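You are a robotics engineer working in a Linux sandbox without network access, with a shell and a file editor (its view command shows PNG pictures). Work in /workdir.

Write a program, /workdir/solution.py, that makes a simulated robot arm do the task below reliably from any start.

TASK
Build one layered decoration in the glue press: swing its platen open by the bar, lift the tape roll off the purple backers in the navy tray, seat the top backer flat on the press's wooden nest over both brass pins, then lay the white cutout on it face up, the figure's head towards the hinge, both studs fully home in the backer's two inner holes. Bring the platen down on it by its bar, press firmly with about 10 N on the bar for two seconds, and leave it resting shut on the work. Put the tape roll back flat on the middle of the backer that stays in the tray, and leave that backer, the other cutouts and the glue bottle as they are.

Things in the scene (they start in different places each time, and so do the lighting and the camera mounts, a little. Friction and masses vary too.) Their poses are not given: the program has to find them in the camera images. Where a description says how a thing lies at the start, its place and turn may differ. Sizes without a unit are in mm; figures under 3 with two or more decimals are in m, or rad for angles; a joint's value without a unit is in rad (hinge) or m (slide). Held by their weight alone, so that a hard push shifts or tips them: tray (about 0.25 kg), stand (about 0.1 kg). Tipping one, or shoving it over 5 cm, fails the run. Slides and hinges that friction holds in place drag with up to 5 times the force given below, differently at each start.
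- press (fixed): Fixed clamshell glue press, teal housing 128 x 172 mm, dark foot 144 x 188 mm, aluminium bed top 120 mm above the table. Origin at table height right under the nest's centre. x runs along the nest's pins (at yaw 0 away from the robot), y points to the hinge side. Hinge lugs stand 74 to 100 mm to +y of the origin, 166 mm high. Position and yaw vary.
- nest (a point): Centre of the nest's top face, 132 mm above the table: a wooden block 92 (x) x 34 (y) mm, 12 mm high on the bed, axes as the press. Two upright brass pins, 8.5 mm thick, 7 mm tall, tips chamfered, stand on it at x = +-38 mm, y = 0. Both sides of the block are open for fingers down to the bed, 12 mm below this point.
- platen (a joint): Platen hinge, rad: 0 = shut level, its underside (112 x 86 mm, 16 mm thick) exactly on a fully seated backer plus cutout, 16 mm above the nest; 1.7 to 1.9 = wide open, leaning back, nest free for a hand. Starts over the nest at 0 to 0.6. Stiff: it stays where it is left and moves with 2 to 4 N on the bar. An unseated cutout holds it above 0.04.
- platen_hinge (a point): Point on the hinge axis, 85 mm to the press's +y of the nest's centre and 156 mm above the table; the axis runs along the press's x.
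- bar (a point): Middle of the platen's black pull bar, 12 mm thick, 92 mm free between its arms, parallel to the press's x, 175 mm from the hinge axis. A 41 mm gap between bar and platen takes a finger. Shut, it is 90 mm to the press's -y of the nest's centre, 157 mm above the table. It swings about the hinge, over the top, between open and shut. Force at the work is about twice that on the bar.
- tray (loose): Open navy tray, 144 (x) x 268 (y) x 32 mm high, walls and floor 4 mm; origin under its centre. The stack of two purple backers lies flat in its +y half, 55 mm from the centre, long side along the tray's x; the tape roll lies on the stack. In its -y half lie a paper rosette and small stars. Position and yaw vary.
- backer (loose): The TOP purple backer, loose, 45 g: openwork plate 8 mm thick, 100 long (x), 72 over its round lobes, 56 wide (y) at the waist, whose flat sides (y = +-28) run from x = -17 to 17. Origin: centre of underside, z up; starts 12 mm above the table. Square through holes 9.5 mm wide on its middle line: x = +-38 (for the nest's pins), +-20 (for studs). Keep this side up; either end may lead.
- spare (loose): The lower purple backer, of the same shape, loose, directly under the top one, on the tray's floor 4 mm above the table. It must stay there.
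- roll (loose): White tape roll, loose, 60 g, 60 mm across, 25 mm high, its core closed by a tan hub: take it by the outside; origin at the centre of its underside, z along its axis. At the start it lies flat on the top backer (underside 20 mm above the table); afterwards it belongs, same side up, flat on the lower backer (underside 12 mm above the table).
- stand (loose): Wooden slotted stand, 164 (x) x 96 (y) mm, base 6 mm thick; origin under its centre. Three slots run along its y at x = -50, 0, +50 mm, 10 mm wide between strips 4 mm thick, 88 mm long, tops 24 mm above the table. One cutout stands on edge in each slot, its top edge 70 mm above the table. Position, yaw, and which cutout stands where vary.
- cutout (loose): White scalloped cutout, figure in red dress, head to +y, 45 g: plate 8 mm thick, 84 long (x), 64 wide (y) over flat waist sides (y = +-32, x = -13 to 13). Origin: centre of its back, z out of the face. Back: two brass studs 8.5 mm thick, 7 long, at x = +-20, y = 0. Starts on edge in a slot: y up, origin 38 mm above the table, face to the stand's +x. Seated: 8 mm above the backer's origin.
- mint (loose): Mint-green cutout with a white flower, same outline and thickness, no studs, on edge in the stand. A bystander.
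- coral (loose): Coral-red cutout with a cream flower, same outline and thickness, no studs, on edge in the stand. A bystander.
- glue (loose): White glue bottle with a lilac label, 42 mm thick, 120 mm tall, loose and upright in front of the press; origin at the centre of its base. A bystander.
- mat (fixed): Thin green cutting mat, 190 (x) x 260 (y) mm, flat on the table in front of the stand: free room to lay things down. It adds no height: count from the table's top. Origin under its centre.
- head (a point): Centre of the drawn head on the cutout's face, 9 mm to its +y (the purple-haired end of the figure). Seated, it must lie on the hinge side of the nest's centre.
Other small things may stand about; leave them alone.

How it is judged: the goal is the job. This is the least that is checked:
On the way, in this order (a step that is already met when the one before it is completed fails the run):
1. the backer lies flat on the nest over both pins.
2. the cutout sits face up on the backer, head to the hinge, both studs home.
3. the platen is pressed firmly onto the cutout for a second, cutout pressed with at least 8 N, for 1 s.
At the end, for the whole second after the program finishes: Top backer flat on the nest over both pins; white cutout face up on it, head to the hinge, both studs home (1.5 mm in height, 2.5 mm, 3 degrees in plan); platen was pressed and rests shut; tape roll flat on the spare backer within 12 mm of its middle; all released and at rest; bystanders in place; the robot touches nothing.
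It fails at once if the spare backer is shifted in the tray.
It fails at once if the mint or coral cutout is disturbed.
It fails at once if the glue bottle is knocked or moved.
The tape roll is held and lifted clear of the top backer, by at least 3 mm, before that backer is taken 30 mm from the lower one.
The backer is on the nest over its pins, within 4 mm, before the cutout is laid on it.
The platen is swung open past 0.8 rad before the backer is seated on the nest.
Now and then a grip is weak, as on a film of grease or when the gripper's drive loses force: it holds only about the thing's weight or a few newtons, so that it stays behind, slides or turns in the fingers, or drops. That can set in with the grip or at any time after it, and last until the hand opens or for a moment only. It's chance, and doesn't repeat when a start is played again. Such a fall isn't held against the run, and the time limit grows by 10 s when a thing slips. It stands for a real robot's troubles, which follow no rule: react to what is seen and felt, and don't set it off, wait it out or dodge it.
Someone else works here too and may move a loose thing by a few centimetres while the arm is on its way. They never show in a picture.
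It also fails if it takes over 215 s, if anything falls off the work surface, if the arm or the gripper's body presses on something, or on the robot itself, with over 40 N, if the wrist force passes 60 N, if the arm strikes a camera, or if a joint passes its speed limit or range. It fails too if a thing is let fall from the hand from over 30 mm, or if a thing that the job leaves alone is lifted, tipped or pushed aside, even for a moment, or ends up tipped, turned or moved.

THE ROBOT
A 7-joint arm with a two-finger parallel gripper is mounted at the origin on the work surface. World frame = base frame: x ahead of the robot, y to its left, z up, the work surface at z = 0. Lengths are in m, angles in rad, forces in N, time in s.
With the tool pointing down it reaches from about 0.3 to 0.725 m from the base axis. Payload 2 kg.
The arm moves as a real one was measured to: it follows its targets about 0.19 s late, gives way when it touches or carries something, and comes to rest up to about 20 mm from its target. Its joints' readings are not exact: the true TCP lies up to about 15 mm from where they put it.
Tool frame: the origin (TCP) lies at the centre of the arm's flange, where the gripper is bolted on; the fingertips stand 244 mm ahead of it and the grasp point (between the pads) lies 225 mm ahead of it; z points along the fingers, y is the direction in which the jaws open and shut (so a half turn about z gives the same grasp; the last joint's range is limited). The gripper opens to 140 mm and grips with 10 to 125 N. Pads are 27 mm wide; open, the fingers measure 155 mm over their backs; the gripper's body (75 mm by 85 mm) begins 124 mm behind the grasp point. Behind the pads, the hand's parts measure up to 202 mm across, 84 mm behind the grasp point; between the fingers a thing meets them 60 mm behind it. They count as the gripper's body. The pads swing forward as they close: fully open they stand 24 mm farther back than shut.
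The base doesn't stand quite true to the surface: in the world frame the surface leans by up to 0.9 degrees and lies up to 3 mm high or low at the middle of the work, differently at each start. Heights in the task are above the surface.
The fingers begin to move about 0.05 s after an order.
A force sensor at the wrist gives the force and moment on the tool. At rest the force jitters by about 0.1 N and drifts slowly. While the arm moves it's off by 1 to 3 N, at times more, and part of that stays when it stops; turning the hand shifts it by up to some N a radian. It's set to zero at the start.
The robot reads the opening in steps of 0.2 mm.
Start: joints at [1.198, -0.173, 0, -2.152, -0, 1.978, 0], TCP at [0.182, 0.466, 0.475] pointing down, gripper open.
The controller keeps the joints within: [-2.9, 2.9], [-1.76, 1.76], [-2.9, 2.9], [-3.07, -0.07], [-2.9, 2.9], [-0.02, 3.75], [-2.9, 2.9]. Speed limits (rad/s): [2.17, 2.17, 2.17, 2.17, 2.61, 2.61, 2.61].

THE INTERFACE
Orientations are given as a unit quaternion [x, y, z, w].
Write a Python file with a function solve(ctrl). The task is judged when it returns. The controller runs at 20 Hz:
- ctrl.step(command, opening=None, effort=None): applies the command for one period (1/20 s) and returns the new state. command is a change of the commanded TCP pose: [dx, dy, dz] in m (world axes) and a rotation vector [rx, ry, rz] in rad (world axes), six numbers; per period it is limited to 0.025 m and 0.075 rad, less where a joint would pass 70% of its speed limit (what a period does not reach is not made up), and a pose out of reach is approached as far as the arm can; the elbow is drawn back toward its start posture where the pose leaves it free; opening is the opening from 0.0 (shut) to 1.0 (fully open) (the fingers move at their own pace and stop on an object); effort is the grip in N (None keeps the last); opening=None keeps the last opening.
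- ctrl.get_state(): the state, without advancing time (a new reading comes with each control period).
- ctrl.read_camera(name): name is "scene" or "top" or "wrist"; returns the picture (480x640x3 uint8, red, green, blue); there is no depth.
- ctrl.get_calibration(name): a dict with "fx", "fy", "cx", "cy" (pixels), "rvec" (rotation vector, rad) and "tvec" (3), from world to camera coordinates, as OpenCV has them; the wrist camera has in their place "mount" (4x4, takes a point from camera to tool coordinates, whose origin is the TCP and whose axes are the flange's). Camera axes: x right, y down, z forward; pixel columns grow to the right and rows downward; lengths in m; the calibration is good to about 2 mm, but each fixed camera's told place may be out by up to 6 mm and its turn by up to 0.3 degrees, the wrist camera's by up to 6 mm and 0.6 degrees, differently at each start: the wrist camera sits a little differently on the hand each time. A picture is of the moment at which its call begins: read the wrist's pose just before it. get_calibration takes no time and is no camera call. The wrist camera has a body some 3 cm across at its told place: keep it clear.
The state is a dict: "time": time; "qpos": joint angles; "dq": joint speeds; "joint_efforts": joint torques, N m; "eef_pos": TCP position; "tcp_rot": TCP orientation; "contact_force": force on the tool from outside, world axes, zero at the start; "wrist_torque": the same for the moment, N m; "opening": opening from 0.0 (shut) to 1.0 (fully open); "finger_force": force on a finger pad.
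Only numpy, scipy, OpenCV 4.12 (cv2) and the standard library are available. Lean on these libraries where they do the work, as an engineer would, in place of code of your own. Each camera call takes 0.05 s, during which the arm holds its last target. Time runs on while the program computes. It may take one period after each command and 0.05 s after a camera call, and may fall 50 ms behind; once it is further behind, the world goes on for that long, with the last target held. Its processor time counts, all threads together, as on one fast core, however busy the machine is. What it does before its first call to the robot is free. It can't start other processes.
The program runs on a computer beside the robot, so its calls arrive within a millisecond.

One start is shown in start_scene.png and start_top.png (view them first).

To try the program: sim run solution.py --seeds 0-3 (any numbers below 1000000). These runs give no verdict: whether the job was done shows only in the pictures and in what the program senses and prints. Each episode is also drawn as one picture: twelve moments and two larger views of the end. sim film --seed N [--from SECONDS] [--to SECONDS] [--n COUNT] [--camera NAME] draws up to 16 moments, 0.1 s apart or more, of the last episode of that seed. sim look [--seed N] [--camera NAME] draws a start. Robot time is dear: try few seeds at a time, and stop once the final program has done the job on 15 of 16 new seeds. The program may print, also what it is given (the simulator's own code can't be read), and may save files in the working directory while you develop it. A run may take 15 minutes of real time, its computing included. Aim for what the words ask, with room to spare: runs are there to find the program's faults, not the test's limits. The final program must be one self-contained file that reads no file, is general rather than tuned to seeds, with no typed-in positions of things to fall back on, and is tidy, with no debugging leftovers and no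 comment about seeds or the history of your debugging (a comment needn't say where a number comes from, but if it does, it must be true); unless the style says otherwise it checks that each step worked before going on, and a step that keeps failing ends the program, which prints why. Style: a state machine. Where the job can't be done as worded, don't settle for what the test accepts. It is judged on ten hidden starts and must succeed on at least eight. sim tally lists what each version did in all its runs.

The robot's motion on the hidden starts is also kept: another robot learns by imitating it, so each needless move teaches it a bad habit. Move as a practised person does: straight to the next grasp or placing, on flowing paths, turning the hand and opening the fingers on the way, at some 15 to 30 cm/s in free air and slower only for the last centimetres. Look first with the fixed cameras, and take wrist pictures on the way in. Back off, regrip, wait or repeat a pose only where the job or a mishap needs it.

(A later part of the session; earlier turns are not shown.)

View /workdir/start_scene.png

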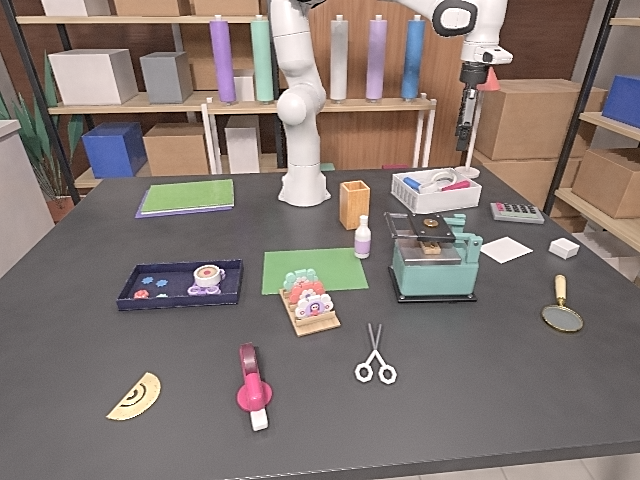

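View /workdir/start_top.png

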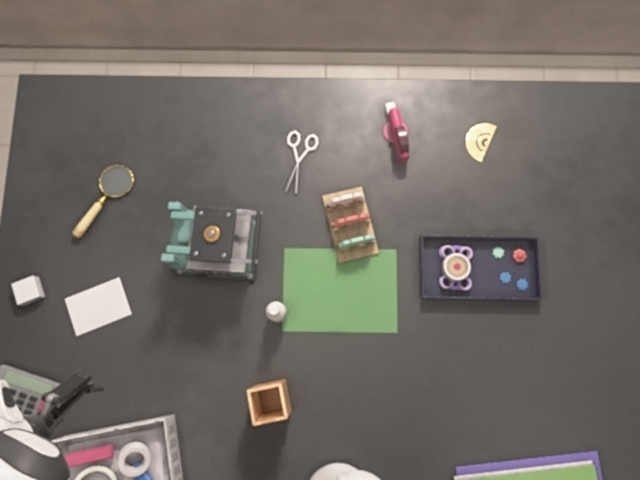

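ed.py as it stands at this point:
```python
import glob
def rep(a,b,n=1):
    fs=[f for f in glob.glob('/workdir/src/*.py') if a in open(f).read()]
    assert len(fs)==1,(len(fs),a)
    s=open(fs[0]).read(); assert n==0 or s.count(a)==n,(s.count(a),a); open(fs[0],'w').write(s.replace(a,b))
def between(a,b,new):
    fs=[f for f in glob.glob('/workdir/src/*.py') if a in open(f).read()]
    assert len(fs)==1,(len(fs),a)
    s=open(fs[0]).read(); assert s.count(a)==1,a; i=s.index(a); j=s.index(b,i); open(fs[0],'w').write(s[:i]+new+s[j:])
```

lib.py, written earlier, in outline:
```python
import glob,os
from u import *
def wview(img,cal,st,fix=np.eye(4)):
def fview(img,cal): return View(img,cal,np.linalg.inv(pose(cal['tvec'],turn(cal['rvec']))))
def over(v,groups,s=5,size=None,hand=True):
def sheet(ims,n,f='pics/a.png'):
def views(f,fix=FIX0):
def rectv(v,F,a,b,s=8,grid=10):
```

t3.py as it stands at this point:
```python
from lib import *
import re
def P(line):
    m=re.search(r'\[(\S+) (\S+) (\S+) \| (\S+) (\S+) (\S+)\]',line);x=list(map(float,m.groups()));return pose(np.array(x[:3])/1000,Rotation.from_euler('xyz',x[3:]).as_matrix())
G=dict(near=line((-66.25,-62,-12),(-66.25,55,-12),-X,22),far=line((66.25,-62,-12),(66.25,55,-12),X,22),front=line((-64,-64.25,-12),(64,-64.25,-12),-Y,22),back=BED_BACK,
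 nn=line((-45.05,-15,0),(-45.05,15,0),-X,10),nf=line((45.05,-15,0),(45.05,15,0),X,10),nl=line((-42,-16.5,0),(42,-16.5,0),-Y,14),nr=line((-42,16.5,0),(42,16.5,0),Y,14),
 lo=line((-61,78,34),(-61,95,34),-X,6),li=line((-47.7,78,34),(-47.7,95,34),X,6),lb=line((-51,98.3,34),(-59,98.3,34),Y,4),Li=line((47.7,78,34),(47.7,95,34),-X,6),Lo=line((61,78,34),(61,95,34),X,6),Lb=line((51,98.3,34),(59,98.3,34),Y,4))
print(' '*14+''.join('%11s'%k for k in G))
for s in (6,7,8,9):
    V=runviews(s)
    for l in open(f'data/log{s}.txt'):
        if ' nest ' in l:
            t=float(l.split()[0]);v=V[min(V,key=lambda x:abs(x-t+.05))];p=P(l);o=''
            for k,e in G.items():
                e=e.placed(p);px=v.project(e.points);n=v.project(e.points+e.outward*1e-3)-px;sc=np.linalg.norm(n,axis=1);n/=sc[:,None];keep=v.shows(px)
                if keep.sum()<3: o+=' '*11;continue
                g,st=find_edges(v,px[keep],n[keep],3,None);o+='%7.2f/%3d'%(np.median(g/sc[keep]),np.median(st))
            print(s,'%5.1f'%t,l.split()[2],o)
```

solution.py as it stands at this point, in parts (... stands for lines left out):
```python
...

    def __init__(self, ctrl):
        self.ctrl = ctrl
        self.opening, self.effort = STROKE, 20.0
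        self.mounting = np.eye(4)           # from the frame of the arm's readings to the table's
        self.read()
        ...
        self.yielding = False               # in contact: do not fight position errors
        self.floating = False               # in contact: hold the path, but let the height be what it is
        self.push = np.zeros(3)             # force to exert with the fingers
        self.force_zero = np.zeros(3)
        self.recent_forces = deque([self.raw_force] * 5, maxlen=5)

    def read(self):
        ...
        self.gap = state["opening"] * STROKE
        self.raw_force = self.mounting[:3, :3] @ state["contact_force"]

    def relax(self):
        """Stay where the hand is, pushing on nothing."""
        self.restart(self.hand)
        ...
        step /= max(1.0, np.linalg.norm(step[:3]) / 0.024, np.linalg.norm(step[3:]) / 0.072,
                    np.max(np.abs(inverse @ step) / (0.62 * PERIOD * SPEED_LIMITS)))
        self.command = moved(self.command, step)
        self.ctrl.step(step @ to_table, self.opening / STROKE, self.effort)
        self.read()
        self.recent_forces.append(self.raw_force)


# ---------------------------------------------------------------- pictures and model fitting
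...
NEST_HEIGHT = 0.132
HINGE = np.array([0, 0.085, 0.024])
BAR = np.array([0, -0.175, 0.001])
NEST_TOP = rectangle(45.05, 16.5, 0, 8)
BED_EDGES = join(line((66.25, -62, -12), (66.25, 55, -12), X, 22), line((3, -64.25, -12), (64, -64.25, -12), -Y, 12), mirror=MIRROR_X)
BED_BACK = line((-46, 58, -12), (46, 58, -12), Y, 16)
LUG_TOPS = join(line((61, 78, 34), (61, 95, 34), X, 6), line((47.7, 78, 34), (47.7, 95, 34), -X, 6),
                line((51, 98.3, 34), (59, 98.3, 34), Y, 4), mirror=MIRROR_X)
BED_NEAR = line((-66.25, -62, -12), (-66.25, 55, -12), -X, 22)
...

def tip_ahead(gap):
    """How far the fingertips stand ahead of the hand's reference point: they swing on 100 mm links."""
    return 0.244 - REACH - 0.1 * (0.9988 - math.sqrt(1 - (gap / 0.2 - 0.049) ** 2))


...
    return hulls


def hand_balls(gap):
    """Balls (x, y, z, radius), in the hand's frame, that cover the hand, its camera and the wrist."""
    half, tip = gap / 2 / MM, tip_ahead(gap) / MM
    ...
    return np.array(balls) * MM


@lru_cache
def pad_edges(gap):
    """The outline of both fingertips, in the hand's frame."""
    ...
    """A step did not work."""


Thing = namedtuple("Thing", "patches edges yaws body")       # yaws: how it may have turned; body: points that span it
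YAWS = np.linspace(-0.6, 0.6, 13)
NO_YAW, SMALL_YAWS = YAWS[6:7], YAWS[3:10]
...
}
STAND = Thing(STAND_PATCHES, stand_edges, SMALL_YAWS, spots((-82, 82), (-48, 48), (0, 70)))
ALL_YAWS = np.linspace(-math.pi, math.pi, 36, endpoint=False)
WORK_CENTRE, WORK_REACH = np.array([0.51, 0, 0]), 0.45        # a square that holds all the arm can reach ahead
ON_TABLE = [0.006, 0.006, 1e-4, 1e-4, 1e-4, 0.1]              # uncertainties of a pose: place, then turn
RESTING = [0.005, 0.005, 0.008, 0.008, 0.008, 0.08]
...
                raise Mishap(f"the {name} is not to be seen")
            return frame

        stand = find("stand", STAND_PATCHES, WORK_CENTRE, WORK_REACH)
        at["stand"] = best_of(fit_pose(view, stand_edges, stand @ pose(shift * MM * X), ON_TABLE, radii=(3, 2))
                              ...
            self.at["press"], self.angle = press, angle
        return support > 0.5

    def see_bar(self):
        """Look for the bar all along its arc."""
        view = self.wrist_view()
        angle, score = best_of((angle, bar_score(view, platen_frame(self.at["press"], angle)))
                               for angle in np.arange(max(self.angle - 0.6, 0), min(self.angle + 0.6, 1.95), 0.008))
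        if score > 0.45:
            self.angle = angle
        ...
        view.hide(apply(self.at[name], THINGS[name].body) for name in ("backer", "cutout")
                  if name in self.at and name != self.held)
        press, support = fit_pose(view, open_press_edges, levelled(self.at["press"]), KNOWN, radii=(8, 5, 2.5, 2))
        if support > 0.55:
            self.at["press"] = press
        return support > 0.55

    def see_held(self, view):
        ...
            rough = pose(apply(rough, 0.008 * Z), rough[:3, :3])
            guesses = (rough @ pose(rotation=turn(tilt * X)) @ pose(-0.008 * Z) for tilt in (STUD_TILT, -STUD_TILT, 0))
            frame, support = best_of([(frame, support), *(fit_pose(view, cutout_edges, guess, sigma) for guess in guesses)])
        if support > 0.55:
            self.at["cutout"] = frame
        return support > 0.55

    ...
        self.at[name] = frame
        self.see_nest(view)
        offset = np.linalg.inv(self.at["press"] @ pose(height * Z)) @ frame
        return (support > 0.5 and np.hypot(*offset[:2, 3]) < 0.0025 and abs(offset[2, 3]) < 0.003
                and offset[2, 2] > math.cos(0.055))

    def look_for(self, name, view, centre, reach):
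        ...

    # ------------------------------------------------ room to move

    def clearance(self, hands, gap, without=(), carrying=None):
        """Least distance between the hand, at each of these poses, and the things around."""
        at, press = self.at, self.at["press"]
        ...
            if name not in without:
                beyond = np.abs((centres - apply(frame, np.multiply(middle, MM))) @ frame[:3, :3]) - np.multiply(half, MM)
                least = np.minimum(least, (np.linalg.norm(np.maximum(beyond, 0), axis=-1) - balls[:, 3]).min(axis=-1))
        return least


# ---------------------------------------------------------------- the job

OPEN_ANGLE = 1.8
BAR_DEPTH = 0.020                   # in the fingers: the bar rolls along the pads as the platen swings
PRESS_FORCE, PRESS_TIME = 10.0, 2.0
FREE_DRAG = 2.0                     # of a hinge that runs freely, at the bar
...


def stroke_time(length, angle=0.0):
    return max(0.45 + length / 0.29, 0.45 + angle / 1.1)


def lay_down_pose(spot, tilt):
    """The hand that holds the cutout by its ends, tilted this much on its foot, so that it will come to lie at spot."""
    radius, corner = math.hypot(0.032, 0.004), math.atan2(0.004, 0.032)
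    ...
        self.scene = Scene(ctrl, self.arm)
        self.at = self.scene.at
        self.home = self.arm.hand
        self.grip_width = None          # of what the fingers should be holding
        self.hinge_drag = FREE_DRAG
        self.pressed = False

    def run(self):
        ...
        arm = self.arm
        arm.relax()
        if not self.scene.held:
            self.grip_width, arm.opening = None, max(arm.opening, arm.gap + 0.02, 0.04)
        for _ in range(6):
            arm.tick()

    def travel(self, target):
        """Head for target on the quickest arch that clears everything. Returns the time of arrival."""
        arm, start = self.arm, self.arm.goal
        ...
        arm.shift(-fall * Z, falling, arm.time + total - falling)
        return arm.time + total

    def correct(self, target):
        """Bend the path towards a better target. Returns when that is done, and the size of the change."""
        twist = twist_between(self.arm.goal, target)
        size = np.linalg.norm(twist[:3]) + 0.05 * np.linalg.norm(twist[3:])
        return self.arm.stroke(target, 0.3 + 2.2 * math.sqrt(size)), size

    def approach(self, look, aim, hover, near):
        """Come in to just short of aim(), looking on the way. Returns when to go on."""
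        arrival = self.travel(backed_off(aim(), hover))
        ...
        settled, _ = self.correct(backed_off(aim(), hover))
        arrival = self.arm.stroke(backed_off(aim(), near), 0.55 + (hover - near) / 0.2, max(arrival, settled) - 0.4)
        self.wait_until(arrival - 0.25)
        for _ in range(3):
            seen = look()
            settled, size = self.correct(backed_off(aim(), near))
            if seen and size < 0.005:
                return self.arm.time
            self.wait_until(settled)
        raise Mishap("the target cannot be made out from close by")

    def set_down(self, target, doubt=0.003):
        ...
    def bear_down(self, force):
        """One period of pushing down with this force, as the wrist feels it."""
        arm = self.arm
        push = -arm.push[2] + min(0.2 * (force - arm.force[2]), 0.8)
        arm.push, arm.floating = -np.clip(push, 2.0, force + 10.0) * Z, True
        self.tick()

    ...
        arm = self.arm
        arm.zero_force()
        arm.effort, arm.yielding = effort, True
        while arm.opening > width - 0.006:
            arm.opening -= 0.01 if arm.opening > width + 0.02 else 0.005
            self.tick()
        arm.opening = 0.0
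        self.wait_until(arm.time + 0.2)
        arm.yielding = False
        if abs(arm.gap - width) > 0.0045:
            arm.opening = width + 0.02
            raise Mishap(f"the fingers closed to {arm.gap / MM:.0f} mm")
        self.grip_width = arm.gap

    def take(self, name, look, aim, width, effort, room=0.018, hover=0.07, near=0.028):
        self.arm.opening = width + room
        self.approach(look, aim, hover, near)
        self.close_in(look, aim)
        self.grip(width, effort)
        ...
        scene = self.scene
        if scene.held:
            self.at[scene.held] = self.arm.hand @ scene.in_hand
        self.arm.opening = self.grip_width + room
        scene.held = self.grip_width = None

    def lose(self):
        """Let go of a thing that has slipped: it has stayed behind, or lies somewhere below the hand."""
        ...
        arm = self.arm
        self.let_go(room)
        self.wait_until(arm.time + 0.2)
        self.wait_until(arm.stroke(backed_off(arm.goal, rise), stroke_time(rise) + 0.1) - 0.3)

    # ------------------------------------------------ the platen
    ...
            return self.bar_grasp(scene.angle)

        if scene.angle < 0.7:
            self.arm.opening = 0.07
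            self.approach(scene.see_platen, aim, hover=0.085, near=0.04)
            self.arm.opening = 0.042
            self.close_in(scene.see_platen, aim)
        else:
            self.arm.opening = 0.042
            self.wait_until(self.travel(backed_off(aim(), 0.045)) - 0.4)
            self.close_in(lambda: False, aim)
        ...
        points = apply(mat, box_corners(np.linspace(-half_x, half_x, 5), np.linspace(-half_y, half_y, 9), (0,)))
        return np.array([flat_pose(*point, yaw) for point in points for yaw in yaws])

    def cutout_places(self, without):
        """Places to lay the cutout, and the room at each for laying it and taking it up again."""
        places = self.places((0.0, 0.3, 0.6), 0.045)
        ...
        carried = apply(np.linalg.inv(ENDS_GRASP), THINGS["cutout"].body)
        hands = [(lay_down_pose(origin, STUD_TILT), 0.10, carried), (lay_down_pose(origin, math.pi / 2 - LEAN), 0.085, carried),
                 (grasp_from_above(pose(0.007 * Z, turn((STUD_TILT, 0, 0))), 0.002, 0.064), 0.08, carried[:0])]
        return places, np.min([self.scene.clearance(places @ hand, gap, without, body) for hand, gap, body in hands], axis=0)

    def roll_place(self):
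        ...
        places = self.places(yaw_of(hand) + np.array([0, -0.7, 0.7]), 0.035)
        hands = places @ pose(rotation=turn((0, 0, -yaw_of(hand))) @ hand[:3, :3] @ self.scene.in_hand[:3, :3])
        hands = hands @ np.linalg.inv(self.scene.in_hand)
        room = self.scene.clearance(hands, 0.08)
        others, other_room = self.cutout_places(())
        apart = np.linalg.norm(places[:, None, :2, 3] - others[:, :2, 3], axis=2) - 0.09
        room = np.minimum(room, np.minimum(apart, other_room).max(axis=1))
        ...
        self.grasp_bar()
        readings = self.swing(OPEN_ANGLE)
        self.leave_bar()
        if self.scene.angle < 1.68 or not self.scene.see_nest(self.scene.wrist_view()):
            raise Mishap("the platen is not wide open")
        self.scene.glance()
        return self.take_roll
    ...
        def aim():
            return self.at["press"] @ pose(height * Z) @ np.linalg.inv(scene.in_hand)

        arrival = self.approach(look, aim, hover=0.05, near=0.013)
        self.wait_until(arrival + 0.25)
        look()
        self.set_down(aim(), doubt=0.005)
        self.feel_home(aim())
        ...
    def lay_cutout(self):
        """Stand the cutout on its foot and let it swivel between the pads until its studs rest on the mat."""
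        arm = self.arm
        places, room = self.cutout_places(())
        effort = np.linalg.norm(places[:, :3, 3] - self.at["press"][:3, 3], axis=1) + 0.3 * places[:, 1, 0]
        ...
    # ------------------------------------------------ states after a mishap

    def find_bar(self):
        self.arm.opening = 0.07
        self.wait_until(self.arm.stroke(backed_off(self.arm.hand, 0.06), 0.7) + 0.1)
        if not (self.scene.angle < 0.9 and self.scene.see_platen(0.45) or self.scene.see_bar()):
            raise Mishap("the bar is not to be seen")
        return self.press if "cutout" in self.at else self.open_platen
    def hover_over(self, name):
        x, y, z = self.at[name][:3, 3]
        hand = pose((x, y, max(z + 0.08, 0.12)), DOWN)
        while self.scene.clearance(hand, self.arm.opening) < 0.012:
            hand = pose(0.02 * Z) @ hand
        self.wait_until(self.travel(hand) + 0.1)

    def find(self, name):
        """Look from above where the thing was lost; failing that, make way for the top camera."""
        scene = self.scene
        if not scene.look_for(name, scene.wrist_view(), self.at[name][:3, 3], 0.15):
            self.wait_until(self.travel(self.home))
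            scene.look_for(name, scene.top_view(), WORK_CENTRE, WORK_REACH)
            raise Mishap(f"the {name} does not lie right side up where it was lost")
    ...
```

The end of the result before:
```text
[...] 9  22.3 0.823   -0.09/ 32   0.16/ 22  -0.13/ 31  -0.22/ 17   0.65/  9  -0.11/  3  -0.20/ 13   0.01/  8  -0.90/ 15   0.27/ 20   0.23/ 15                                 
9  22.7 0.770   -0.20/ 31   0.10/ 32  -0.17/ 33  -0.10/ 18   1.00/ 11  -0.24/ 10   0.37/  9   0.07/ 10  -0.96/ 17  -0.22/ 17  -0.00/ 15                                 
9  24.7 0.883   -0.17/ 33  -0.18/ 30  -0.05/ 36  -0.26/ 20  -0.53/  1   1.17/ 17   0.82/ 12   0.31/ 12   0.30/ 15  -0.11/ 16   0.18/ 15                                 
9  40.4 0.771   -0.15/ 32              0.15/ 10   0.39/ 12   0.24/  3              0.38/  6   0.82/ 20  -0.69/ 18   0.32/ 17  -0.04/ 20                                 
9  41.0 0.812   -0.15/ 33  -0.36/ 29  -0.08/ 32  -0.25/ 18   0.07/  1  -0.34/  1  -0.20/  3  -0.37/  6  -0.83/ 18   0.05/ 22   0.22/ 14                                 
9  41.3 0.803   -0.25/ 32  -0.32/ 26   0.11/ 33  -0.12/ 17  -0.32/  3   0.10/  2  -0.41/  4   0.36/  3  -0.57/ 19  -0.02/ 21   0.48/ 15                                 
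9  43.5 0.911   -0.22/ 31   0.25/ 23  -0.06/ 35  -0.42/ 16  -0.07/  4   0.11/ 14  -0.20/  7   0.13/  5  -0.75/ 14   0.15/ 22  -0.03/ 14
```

```bash
cd /workdir && cat > p3.py <<'E'
from ed import *
rep('rectangle(45.05, 16.5','rectangle(45.6, 16.8')
rep('line((61, 78, 34), (61, 95, 34), X, 6), line((47.7, 78, 34), (47.7, 95, 34), -X, 6)','line((61.5, 78, 34), (61.5, 95, 34), X, 6), line((47.5, 78, 34), (47.5, 95, 34), -X, 6)')
rep('''        if support > 0.55:
            self.at["press"] = press
        return support > 0.55''','''        if support > 0.45:
            self.at["press"] = press
        return support > 0.45''')
rep('''np.hypot(*offset[:2, 3]) < 0.0025 and abs(offset[2, 3]) < 0.003
''','''np.hypot(*offset[:2, 3]) < 0.003 and offset[2, 3] < 0.003
''')
# fingers
rep('self.opening, self.effort = STROKE, 20.0','self.finger_plan, self.effort = ((0, 0), (STROKE, STROKE)), 20.0       # times and openings')
rep('''    def relax(self):''','''    @property
    def opening(self):
        """The opening that the fingers are told to have now."""
        return np.interp(self.time, *self.finger_plan)

    def set_opening(self, opening, duration=0.0, delay=0.0):
        start = self.time + delay
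        self.finger_plan = (start - PERIOD, start + duration), (self.opening, opening)

    def relax(self):''')
rep('''            self.grip_width, arm.opening = None, max(arm.opening, arm.gap + 0.02, 0.04)
''','''            self.grip_width = None
            arm.set_opening(arm.opening if arm.opening > 0.03 else max(arm.gap + 0.018, 0.03))
''')
between('    def travel(self','    def correct','''    def travel(self, target, opening=None):
        """Head for target on the quickest arch that clears everything. Returns the time of arrival."""
        arm, start = self.arm, self.arm.goal
        twist = twist_between(start, target)
        across, angle = twist * (1, 1, 0, 1, 1, 1), np.linalg.norm(twist[3:])
        length = np.linalg.norm(across[:3])
        turns = np.array([moved(start, across * share) for share in np.linspace(0, 1, 41)])
        crossing = max(stroke_time(math.hypot(length, 0.9 * min(abs(twist[2]), length)), angle),
                       0.55 + arm.joint_travel(turns[::5]) / 0.6)
        gaps = (arm.gap, arm.gap) if opening is None else (arm.opening, opening)
        arches = possible_arches(twist[2], crossing)
        times = np.arange(0.06, max(arch.total for arch in arches), 0.12)
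        under_way = np.array([twist_between(start, arm.reference(arm.time + time))[:3] for time in times])
        ends = np.maximum(self.scene.clearances(np.array([start, target]), gaps), 0)
        for arch in arches:
            share = ease(times - arch.delay, crossing)
            hands = turns[np.round(share * 40).astype(int)]
            hands[:, :3, 3] = start[:3, 3] + under_way + np.outer(share, across[:3])
            hands[:, 2, 3] += (arch.rise * ease(times, arch.rising)
                               - arch.fall * ease(times - arch.total + arch.falling, arch.falling))
            # Near either end the hand need not keep farther from a thing than it is at that end.
            gone, left = (part * (length + 0.1 * angle) - 0.003 for part in (share, 1 - share))
            needed = np.minimum(0.025, np.minimum(ends[:, :1] + 0.6 * gone, ends[:, 1:] + 0.6 * left))
            room = self.scene.clearances(hands, np.interp(times, (arch.delay, arch.delay + 0.6 * crossing), gaps))
            if np.all(room > needed, where=np.minimum(gone, left) > 0):
                break
        note("travel", np.round(arch, 2), crossing)
        arm.read()
        arm.shift(arch.rise * Z, arch.rising)
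        arm.stroke(moved(arm.goal, across), crossing, arm.time + arch.delay)
        arm.shift(-arch.fall * Z, arch.falling, arm.time + arch.total - arch.falling)
        if opening is not None:
            arm.set_opening(opening, 0.6 * crossing, arch.delay)
        return arm.time + arch.total

''')
rep('''def lay_down_pose''','''Arch = namedtuple("Arch", "cost total rise rising delay fall falling")


def possible_arches(climb, crossing):
    """Ways to blend a rise and a fall with a level move that takes this long, the best first."""
    arches = []
    for extra, delay, lag, leisure in product((0, 0.025, 0.05, 0.08, 0.12, 0.18), (0, 0.2, 0.4, 0.65, 0.95),
                                              (0, 0.3, 0.6, 1.0), (1, 0.7, 0)):
        rise, fall = max(climb, 0) + extra, max(-climb, 0) + extra
        rising = max(stroke_time(rise), leisure * (crossing + delay) * rise / (rise + fall + 1e-9))
        falling = max(stroke_time(fall), leisure * (crossing + lag) * fall / (rise + fall + 1e-9))
        total = max(delay + crossing + lag, rising, falling)
        arches.append(Arch(total + 4 * extra - 0.01 * leisure, total, rise, rising, delay, fall, falling))
    return sorted(arches)


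def lay_down_pose''')
rep('length / 0.29','length / 0.275')
between('    def approach(self','        for _ in range(3):\n            seen','''    def approach(self, look, aim, hover, near, opening=None):
        """Come in to just short of aim(), looking on the way."""
        arrival = self.travel(backed_off(aim(), hover), opening)
        self.wait_until(arrival - 0.5)
        if not look():
            self.wait_until(arrival - 0.2)
            if not look():
                raise Mishap("the target is not where it should be")
        settled, _ = self.correct(backed_off(aim(), hover))
        arrival = self.arm.stroke(backed_off(aim(), near), 0.55 + (hover - near) / 0.15, max(arrival, settled) - 0.5)
        self.wait_until(arrival - 0.42)
''')
rep('''                return self.arm.time
            self.wait_until(settled)''','''                return
            self.wait_until(settled)''')
rep('''        arrival = self.approach(look, aim, hover=0.05, near=0.013)
        self.wait_until(arrival + 0.25)
''','''        self.approach(look, aim, hover=0.05, near=0.013)
        self.wait_until(self.arm.time + 0.3)
''')
between('        while arm.opening > width - 0.006','        arm.yielding = False\n        note("grip"','''        arm.set_opening(width - 0.008, (arm.opening - width) / 0.1)
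        self.wait_until(arm.finger_plan[0][1] + PERIOD)
        arm.set_opening(0.0)
        self.wait_until(arm.time + 0.15)
''')
rep('''            arm.opening = width + 0.02\n''','''            arm.set_opening(width + 0.02)\n''')
rep('''        self.arm.opening = width + room
        self.approach(look, aim, hover, near)''','''        self.approach(look, aim, hover, near, width + room)''')
rep('self.arm.opening = self.grip_width + room','self.arm.set_opening(self.grip_width + room)')
rep('stroke_time(rise) + 0.1) - 0.3)','stroke_time(rise) + 0.15) - 0.42)')
rep('''            self.arm.opening = 0.07
            self.approach(scene.see_platen, aim, hover=0.085, near=0.04)
            self.arm.opening = 0.042
''','''            self.approach(scene.see_platen, aim, hover=0.09, near=0.04, opening=0.07)
            self.arm.set_opening(0.042, 0.15)
''')
rep('''            self.arm.opening = 0.042
            self.wait_until(self.travel(backed_off(aim(), 0.045)) - 0.4)''','''            self.wait_until(self.travel(backed_off(aim(), 0.05), 0.042) - 0.45)''')
rep('''        self.arm.opening = 0.07
        self.wait_until(self.arm.stroke(backed_off(self.arm.hand, 0.06), 0.7) + 0.1)
''','''        self.arm.set_opening(0.07, 0.2, delay=0.5)
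        self.wait_until(self.arm.stroke(backed_off(self.arm.hand, 0.07), 0.7) + 0.2)
''')
rep('self.scene.see_bar()):','self.scene.see_bar(self.scene.wrist_view(), 0.6)):')
rep('''    def see_bar(self):
        """Look for the bar all along its arc."""
        view = self.wrist_view()
''','''    def see_bar(self, view, spread):
        """Look for the bar along its arc."""
''')
rep('np.arange(max(self.angle - 0.6, 0), min(self.angle + 0.6, 1.95), 0.008))','np.arange(max(self.angle - spread, 0), self.angle + spread, 0.008))')
rep('''        if self.scene.angle < 1.68 or not self.scene.see_nest(self.scene.wrist_view()):
''','''        view = self.scene.wrist_view()
        self.scene.see_nest(view)
        if not self.scene.see_bar(view, 0.12) or self.scene.angle < 1.7:
''')
rep('OPEN_ANGLE = 1.8\n','OPEN_ANGLE = 1.78\n')
rep('''        push = -arm.push[2] + min(0.2 * (force - arm.force[2]), 0.8)
''','''        sinking = arm.velocity @ -Z
        push = -arm.push[2] + min(0.2 * (force - arm.force[2]), 0.8) - 40 * max(sinking - 0.015, 0)
''')
rep('''        self.ctrl.step(step @ to_table, self.opening / STROKE, self.effort)
        self.read()
''','''        self.ctrl.step(step @ to_table, self.opening / STROKE, self.effort)
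        self.read()
        self.velocity = jacobian[:3] @ self.state["dq"]
''')
rep('''        self.force_zero = np.zeros(3)
''','''        self.velocity, self.force_zero = np.zeros(3), np.zeros(3)
''')
between('    def clearance(self','        return least','''    def clearances(self, hands, gaps, carrying=None):
        """Distance from the hand, at each of these poses and openings, to each of the things around."""
        at, press = self.at, self.at["press"]
        boxes = [       # frame, middle, half size, rounding in plan
            (press, (0, 14, -58), (72, 94, 74), 0), (press, (0, 87, 17), (66, 13, 17), 0),
            (platen_frame(press, self.angle), (0, -90, 3), (58, 92, 14), 0),
            (at["stand"], (0, 0, 6), (82, 48, 12), 0), (at["stand"], (0, 0, 35), (58, 46, 35), 0),
            (at["spare"], (0, -55, 12), (72, 134, 16), 0),
            (at["glue"], (0, 0, 45), (0, 0, 45), 25), (at["glue"], (0, 0, 60), (0, 0, 60), 17)]
        boxes += [(at[name], *thing.box) for name, thing in THINGS.items() if name in at and name != self.held]
        if carrying is None and self.held:
            carrying = apply(self.in_hand, THINGS[self.held].body)
        balls = hand_balls(np.broadcast_to(gaps, len(hands)), carrying)
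        centres = balls[..., :3] @ hands[:, :3, :3].swapaxes(1, 2) + hands[:, None, :3, 3]
        frames, middles, halves, roundings = (np.array(column) for column in zip(*boxes))
        local = (centres.reshape(-1, 3) - frames[:, None, :3, 3]) @ frames[:, :3, :3]
        beyond = np.maximum(np.abs(local - middles[:, None] * MM) - halves[:, None] * MM, 0)
        beside = np.maximum(np.hypot(beyond[..., 0], beyond[..., 1]) - roundings[:, None] * MM, 0)
        return (np.hypot(beside, beyond[..., 2]).reshape(len(boxes), len(hands), -1) - balls[..., 3]).min(axis=2)
''')
rep('        return least\n','')
between('def hand_balls','@lru_cache','''def hand_balls(gaps, carrying=None):
    """For each opening, balls (x, y, z, radius) in the hand's frame that cover hand, camera, wrist and load."""
    half, tip = gaps / 2 / MM, tip_ahead(gaps) / MM
    balls = [(0, 0, -165, 55), (-69, -14, -220, 25), (0, 0, -260, 60), (0, 0, -340, 85)]
    for side in (-1, 1):
        balls += [(-9, side * (half + 4), tip - 5, 6), (9, side * (half + 4), tip - 5, 6),
                  (0, side * (half + 4), tip - 35, 15), (0, side * (half + 20), tip - 72, 22),
                  (0, side * (half / 2 + 42), tip - 105, 24)]
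    if carrying is not None:
        balls += [(*point / MM, 0) for point in carrying]
    out = np.empty((len(gaps), len(balls), 4))
    for k, ball in enumerate(balls):
        out[:, k, 0], out[:, k, 1], out[:, k, 2], out[:, k, 3] = ball
    return out * MM


''')
rep('math.sqrt(1 - (gap / 0.2','np.sqrt(1 - (gap / 0.2')
between('Thing = namedtuple','WORK_CENTRE,','''# yaws: how it may have turned; body: points that span it; box: its middle, half size and rounding in plan
Thing = namedtuple("Thing", "patches edges yaws body box", defaults=[None])
YAWS = np.linspace(-0.6, 0.6, 13)
NO_YAW, SMALL_YAWS = YAWS[6:7], YAWS[3:10]
ALL_YAWS = np.linspace(-math.pi, math.pi, 36, endpoint=False)
THINGS = {
    "roll": Thing(ROLL_PATCHES, roll_edges, NO_YAW, np.vstack([ring(31, 0, 10), ring(31, 25, 10)]),
                  ((0, 0, 12.5), (0, 0, 12.5), 31)),
    "backer": Thing(BACKER_PATCHES, backer_edges, SMALL_YAWS, spots((-51, 0, 51), (-37, 0, 37), (0, 8)),
                    ((0, 0, 4), (35, 21, 4), 15)),
    "cutout": Thing(CUTOUT_PATCHES, cutout_edges, YAWS, spots((-43, 0, 43), (-33, 0, 33), (-7, 8)),
                    ((0, 0, 0.5), (30, 20, 7.5), 12)),
}
STAND = Thing(STAND_PATCHES, stand_edges, SMALL_YAWS, spots((-82, 82), (-48, 48), (0, 70)))
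''')
rep('def cutout_places(self, without)','def cutout_places(self)')
rep('self.cutout_places(())','self.cutout_places()',2)
rep('np.min([self.scene.clearance(places @ hand, gap, without, body) for hand, gap, body in hands], axis=0)','np.min([self.scene.clearances(places @ hand, gap, body) for hand, gap, body in hands], axis=(0, 1))')
rep('self.scene.clearance(hands, 0.08)','self.scene.clearances(hands, 0.08).min(axis=0)')
rep('self.scene.clearance(hand, self.arm.opening) < 0.012','self.scene.clearances(hand[None], 0.085).min() < 0.012')
rep('self.wait_until(self.travel(hand) + 0.1)','self.wait_until(self.travel(hand, 0.085) + 0.1)')
rep('self.travel(self.home)','self.travel(self.home, 0.085)')
E
python3 p3.py; grep -n "\.opening" src/*; cat > t3.py <<'E'
from lib import *
import time,armsim
class C(armsim.Sim):
    def __init__(s,d): super().__init__(); s.d=d
    def get_calibration(s,n): return s.d[n+'_cal']
    def read_camera(s,n): return s.d[n]
for i in range(12):
    d=load(i);CLOCK[0]=c=C(d);j=Job(c);j.scene.survey();at=j.at;j.scene.angle=1.8
    h=grasp_from_above(at['roll'],.007,.06);j.arm.hand=h;j.scene.held='roll';j.scene.in_hand=np.linalg.inv(h)@at['roll']
    t0=time.time();r=j.roll_place();T=time.time()-t0;at['roll']=r@j.scene.in_hand;j.scene.held=None
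    places,room=j.cutout_places();effort = np.linalg.norm(places[:, :3, 3] - at["press"][:3, 3], axis=1) + 0.3 * places[:, 1, 0]
    b=np.argmax(np.minimum(room, 0.03) - 0.04 * effort);CLOCK[0]=None;note(str(i),LINES[-1][7:],places[b],room[b],T,at['glue'][:2,3],at['stand'][:2,3],at['mat'][:2,3])
E
python3 t3.py
```

```text
src/10_arm.py:132:        self.finger_plan = (start - PERIOD, start + duration), (self.opening, opening)
src/10_arm.py:227:        self.ctrl.step(step @ to_table, self.opening / STROKE, self.effort)
src/50_task.py:110:            arm.set_opening(arm.opening if arm.opening > 0.03 else max(arm.gap + 0.018, 0.03))
src/50_task.py:123:        gaps = (arm.gap, arm.gap) if opening is None else (arm.opening, opening)
src/50_task.py:257:        arm.set_opening(width - 0.008, (arm.opening - width) / 0.1)
  0.00 0 roll place [449.5 -93.3 7.9 | 3.142 0.000 -0.100] 0.035 [400.0 23.2 0.0 | 0.000 0.000 0.000] 0.029 0.028 [0.394 0.208] [ 0.595 -0.062] [0.45  0.002]
  0.00 1 roll place [500.6 9.8 7.9 | 3.142 0.000 0.000] 0.036 [390.6 -53.9 -0.0 | 0.000 0.000 0.000] 0.036 0.030 [0.427 0.118] [0.647 0.034] [0.441 0.01 ]
  0.00 2 roll place [392.3 48.8 7.9 | 3.142 0.000 -1.060] 0.041 [402.0 -83.7 0.0 | 0.000 0.000 0.000] 0.031 0.030 [0.348 0.156] [ 0.581 -0.039] [0.452 0.001]
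  0.00 3 roll place [505.9 -75.1 7.9 | 3.142 0.000 0.400] 0.041 [395.9 -3.8 0.0 | 0.000 0.000 0.000] 0.034 0.031 [0.438 0.142] [0.631 0.055] [ 0.446 -0.004]
  0.00 4 roll place [500.9 -0.4 7.9 | 3.142 0.000 0.560] 0.024 [390.7 -42.3 0.0 | 0.000 0.000 0.000] 0.020 0.030 [0.424 0.125] [0.621 0.08 ] [ 0.441 -0.   ]
  0.00 5 roll place [504.2 24.4 7.9 | 3.142 0.000 -0.240] 0.029 [394.0 -20.2 -0.0 | 0.000 0.000 0.000] 0.025 0.033 [0.401 0.131] [ 0.64  -0.022] [0.444 0.001]
  0.00 6 roll place [384.0 -97.7 7.9 | 3.142 0.000 0.000] 0.011 [418.7 -2.5 0.0 | 0.000 0.000 0.000] 0.008 0.030 [0.409 0.122] [0.585 0.025] [ 0.444 -0.002]
  0.00 7 roll place [474.4 46.0 7.9 | 3.142 0.000 -0.500] 0.042 [419.6 -44.2 -0.0 | 0.000 0.000 0.000] 0.031 0.032 [0.413 0.151] [ 0.619 -0.013] [ 0.445 -0.002]
  0.00 8 roll place [445.9 44.7 7.9 | 3.142 0.000 -0.260] 0.037 [395.7 -66.4 0.0 | 0.000 0.000 0.000] 0.035 0.032 [0.387 0.141] [ 0.581 -0.044] [ 0.446 -0.003]
  0.00 9 roll place [512.0 -45.3 7.9 | 3.142 0.000 0.200] 0.040 [402.2 23.8 0.0 | 0.000 0.000 0.000] 0.035 0.031 [0.404 0.18 ] [0.658 0.018] [0.452 0.002]
  0.00 10 roll place [384.9 -94.6 7.9 | 3.142 0.000 0.100] 0.041 [445.1 21.6 0.0 | 0.000 0.000 0.000] 0.037 0.030 [0.389 0.17 ] [ 0.651 -0.032] [0.445 0.   ]
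  0.00 11 roll place [378.1 -72.2 7.9 | 3.142 0.000 -0.240] 0.035 [462.9 62.9 0.0 | 0.000 0.000 0.300] 0.028 0.028 [0.345 0.159] [0.653 0.015] [ 0.438 -0.001]
```

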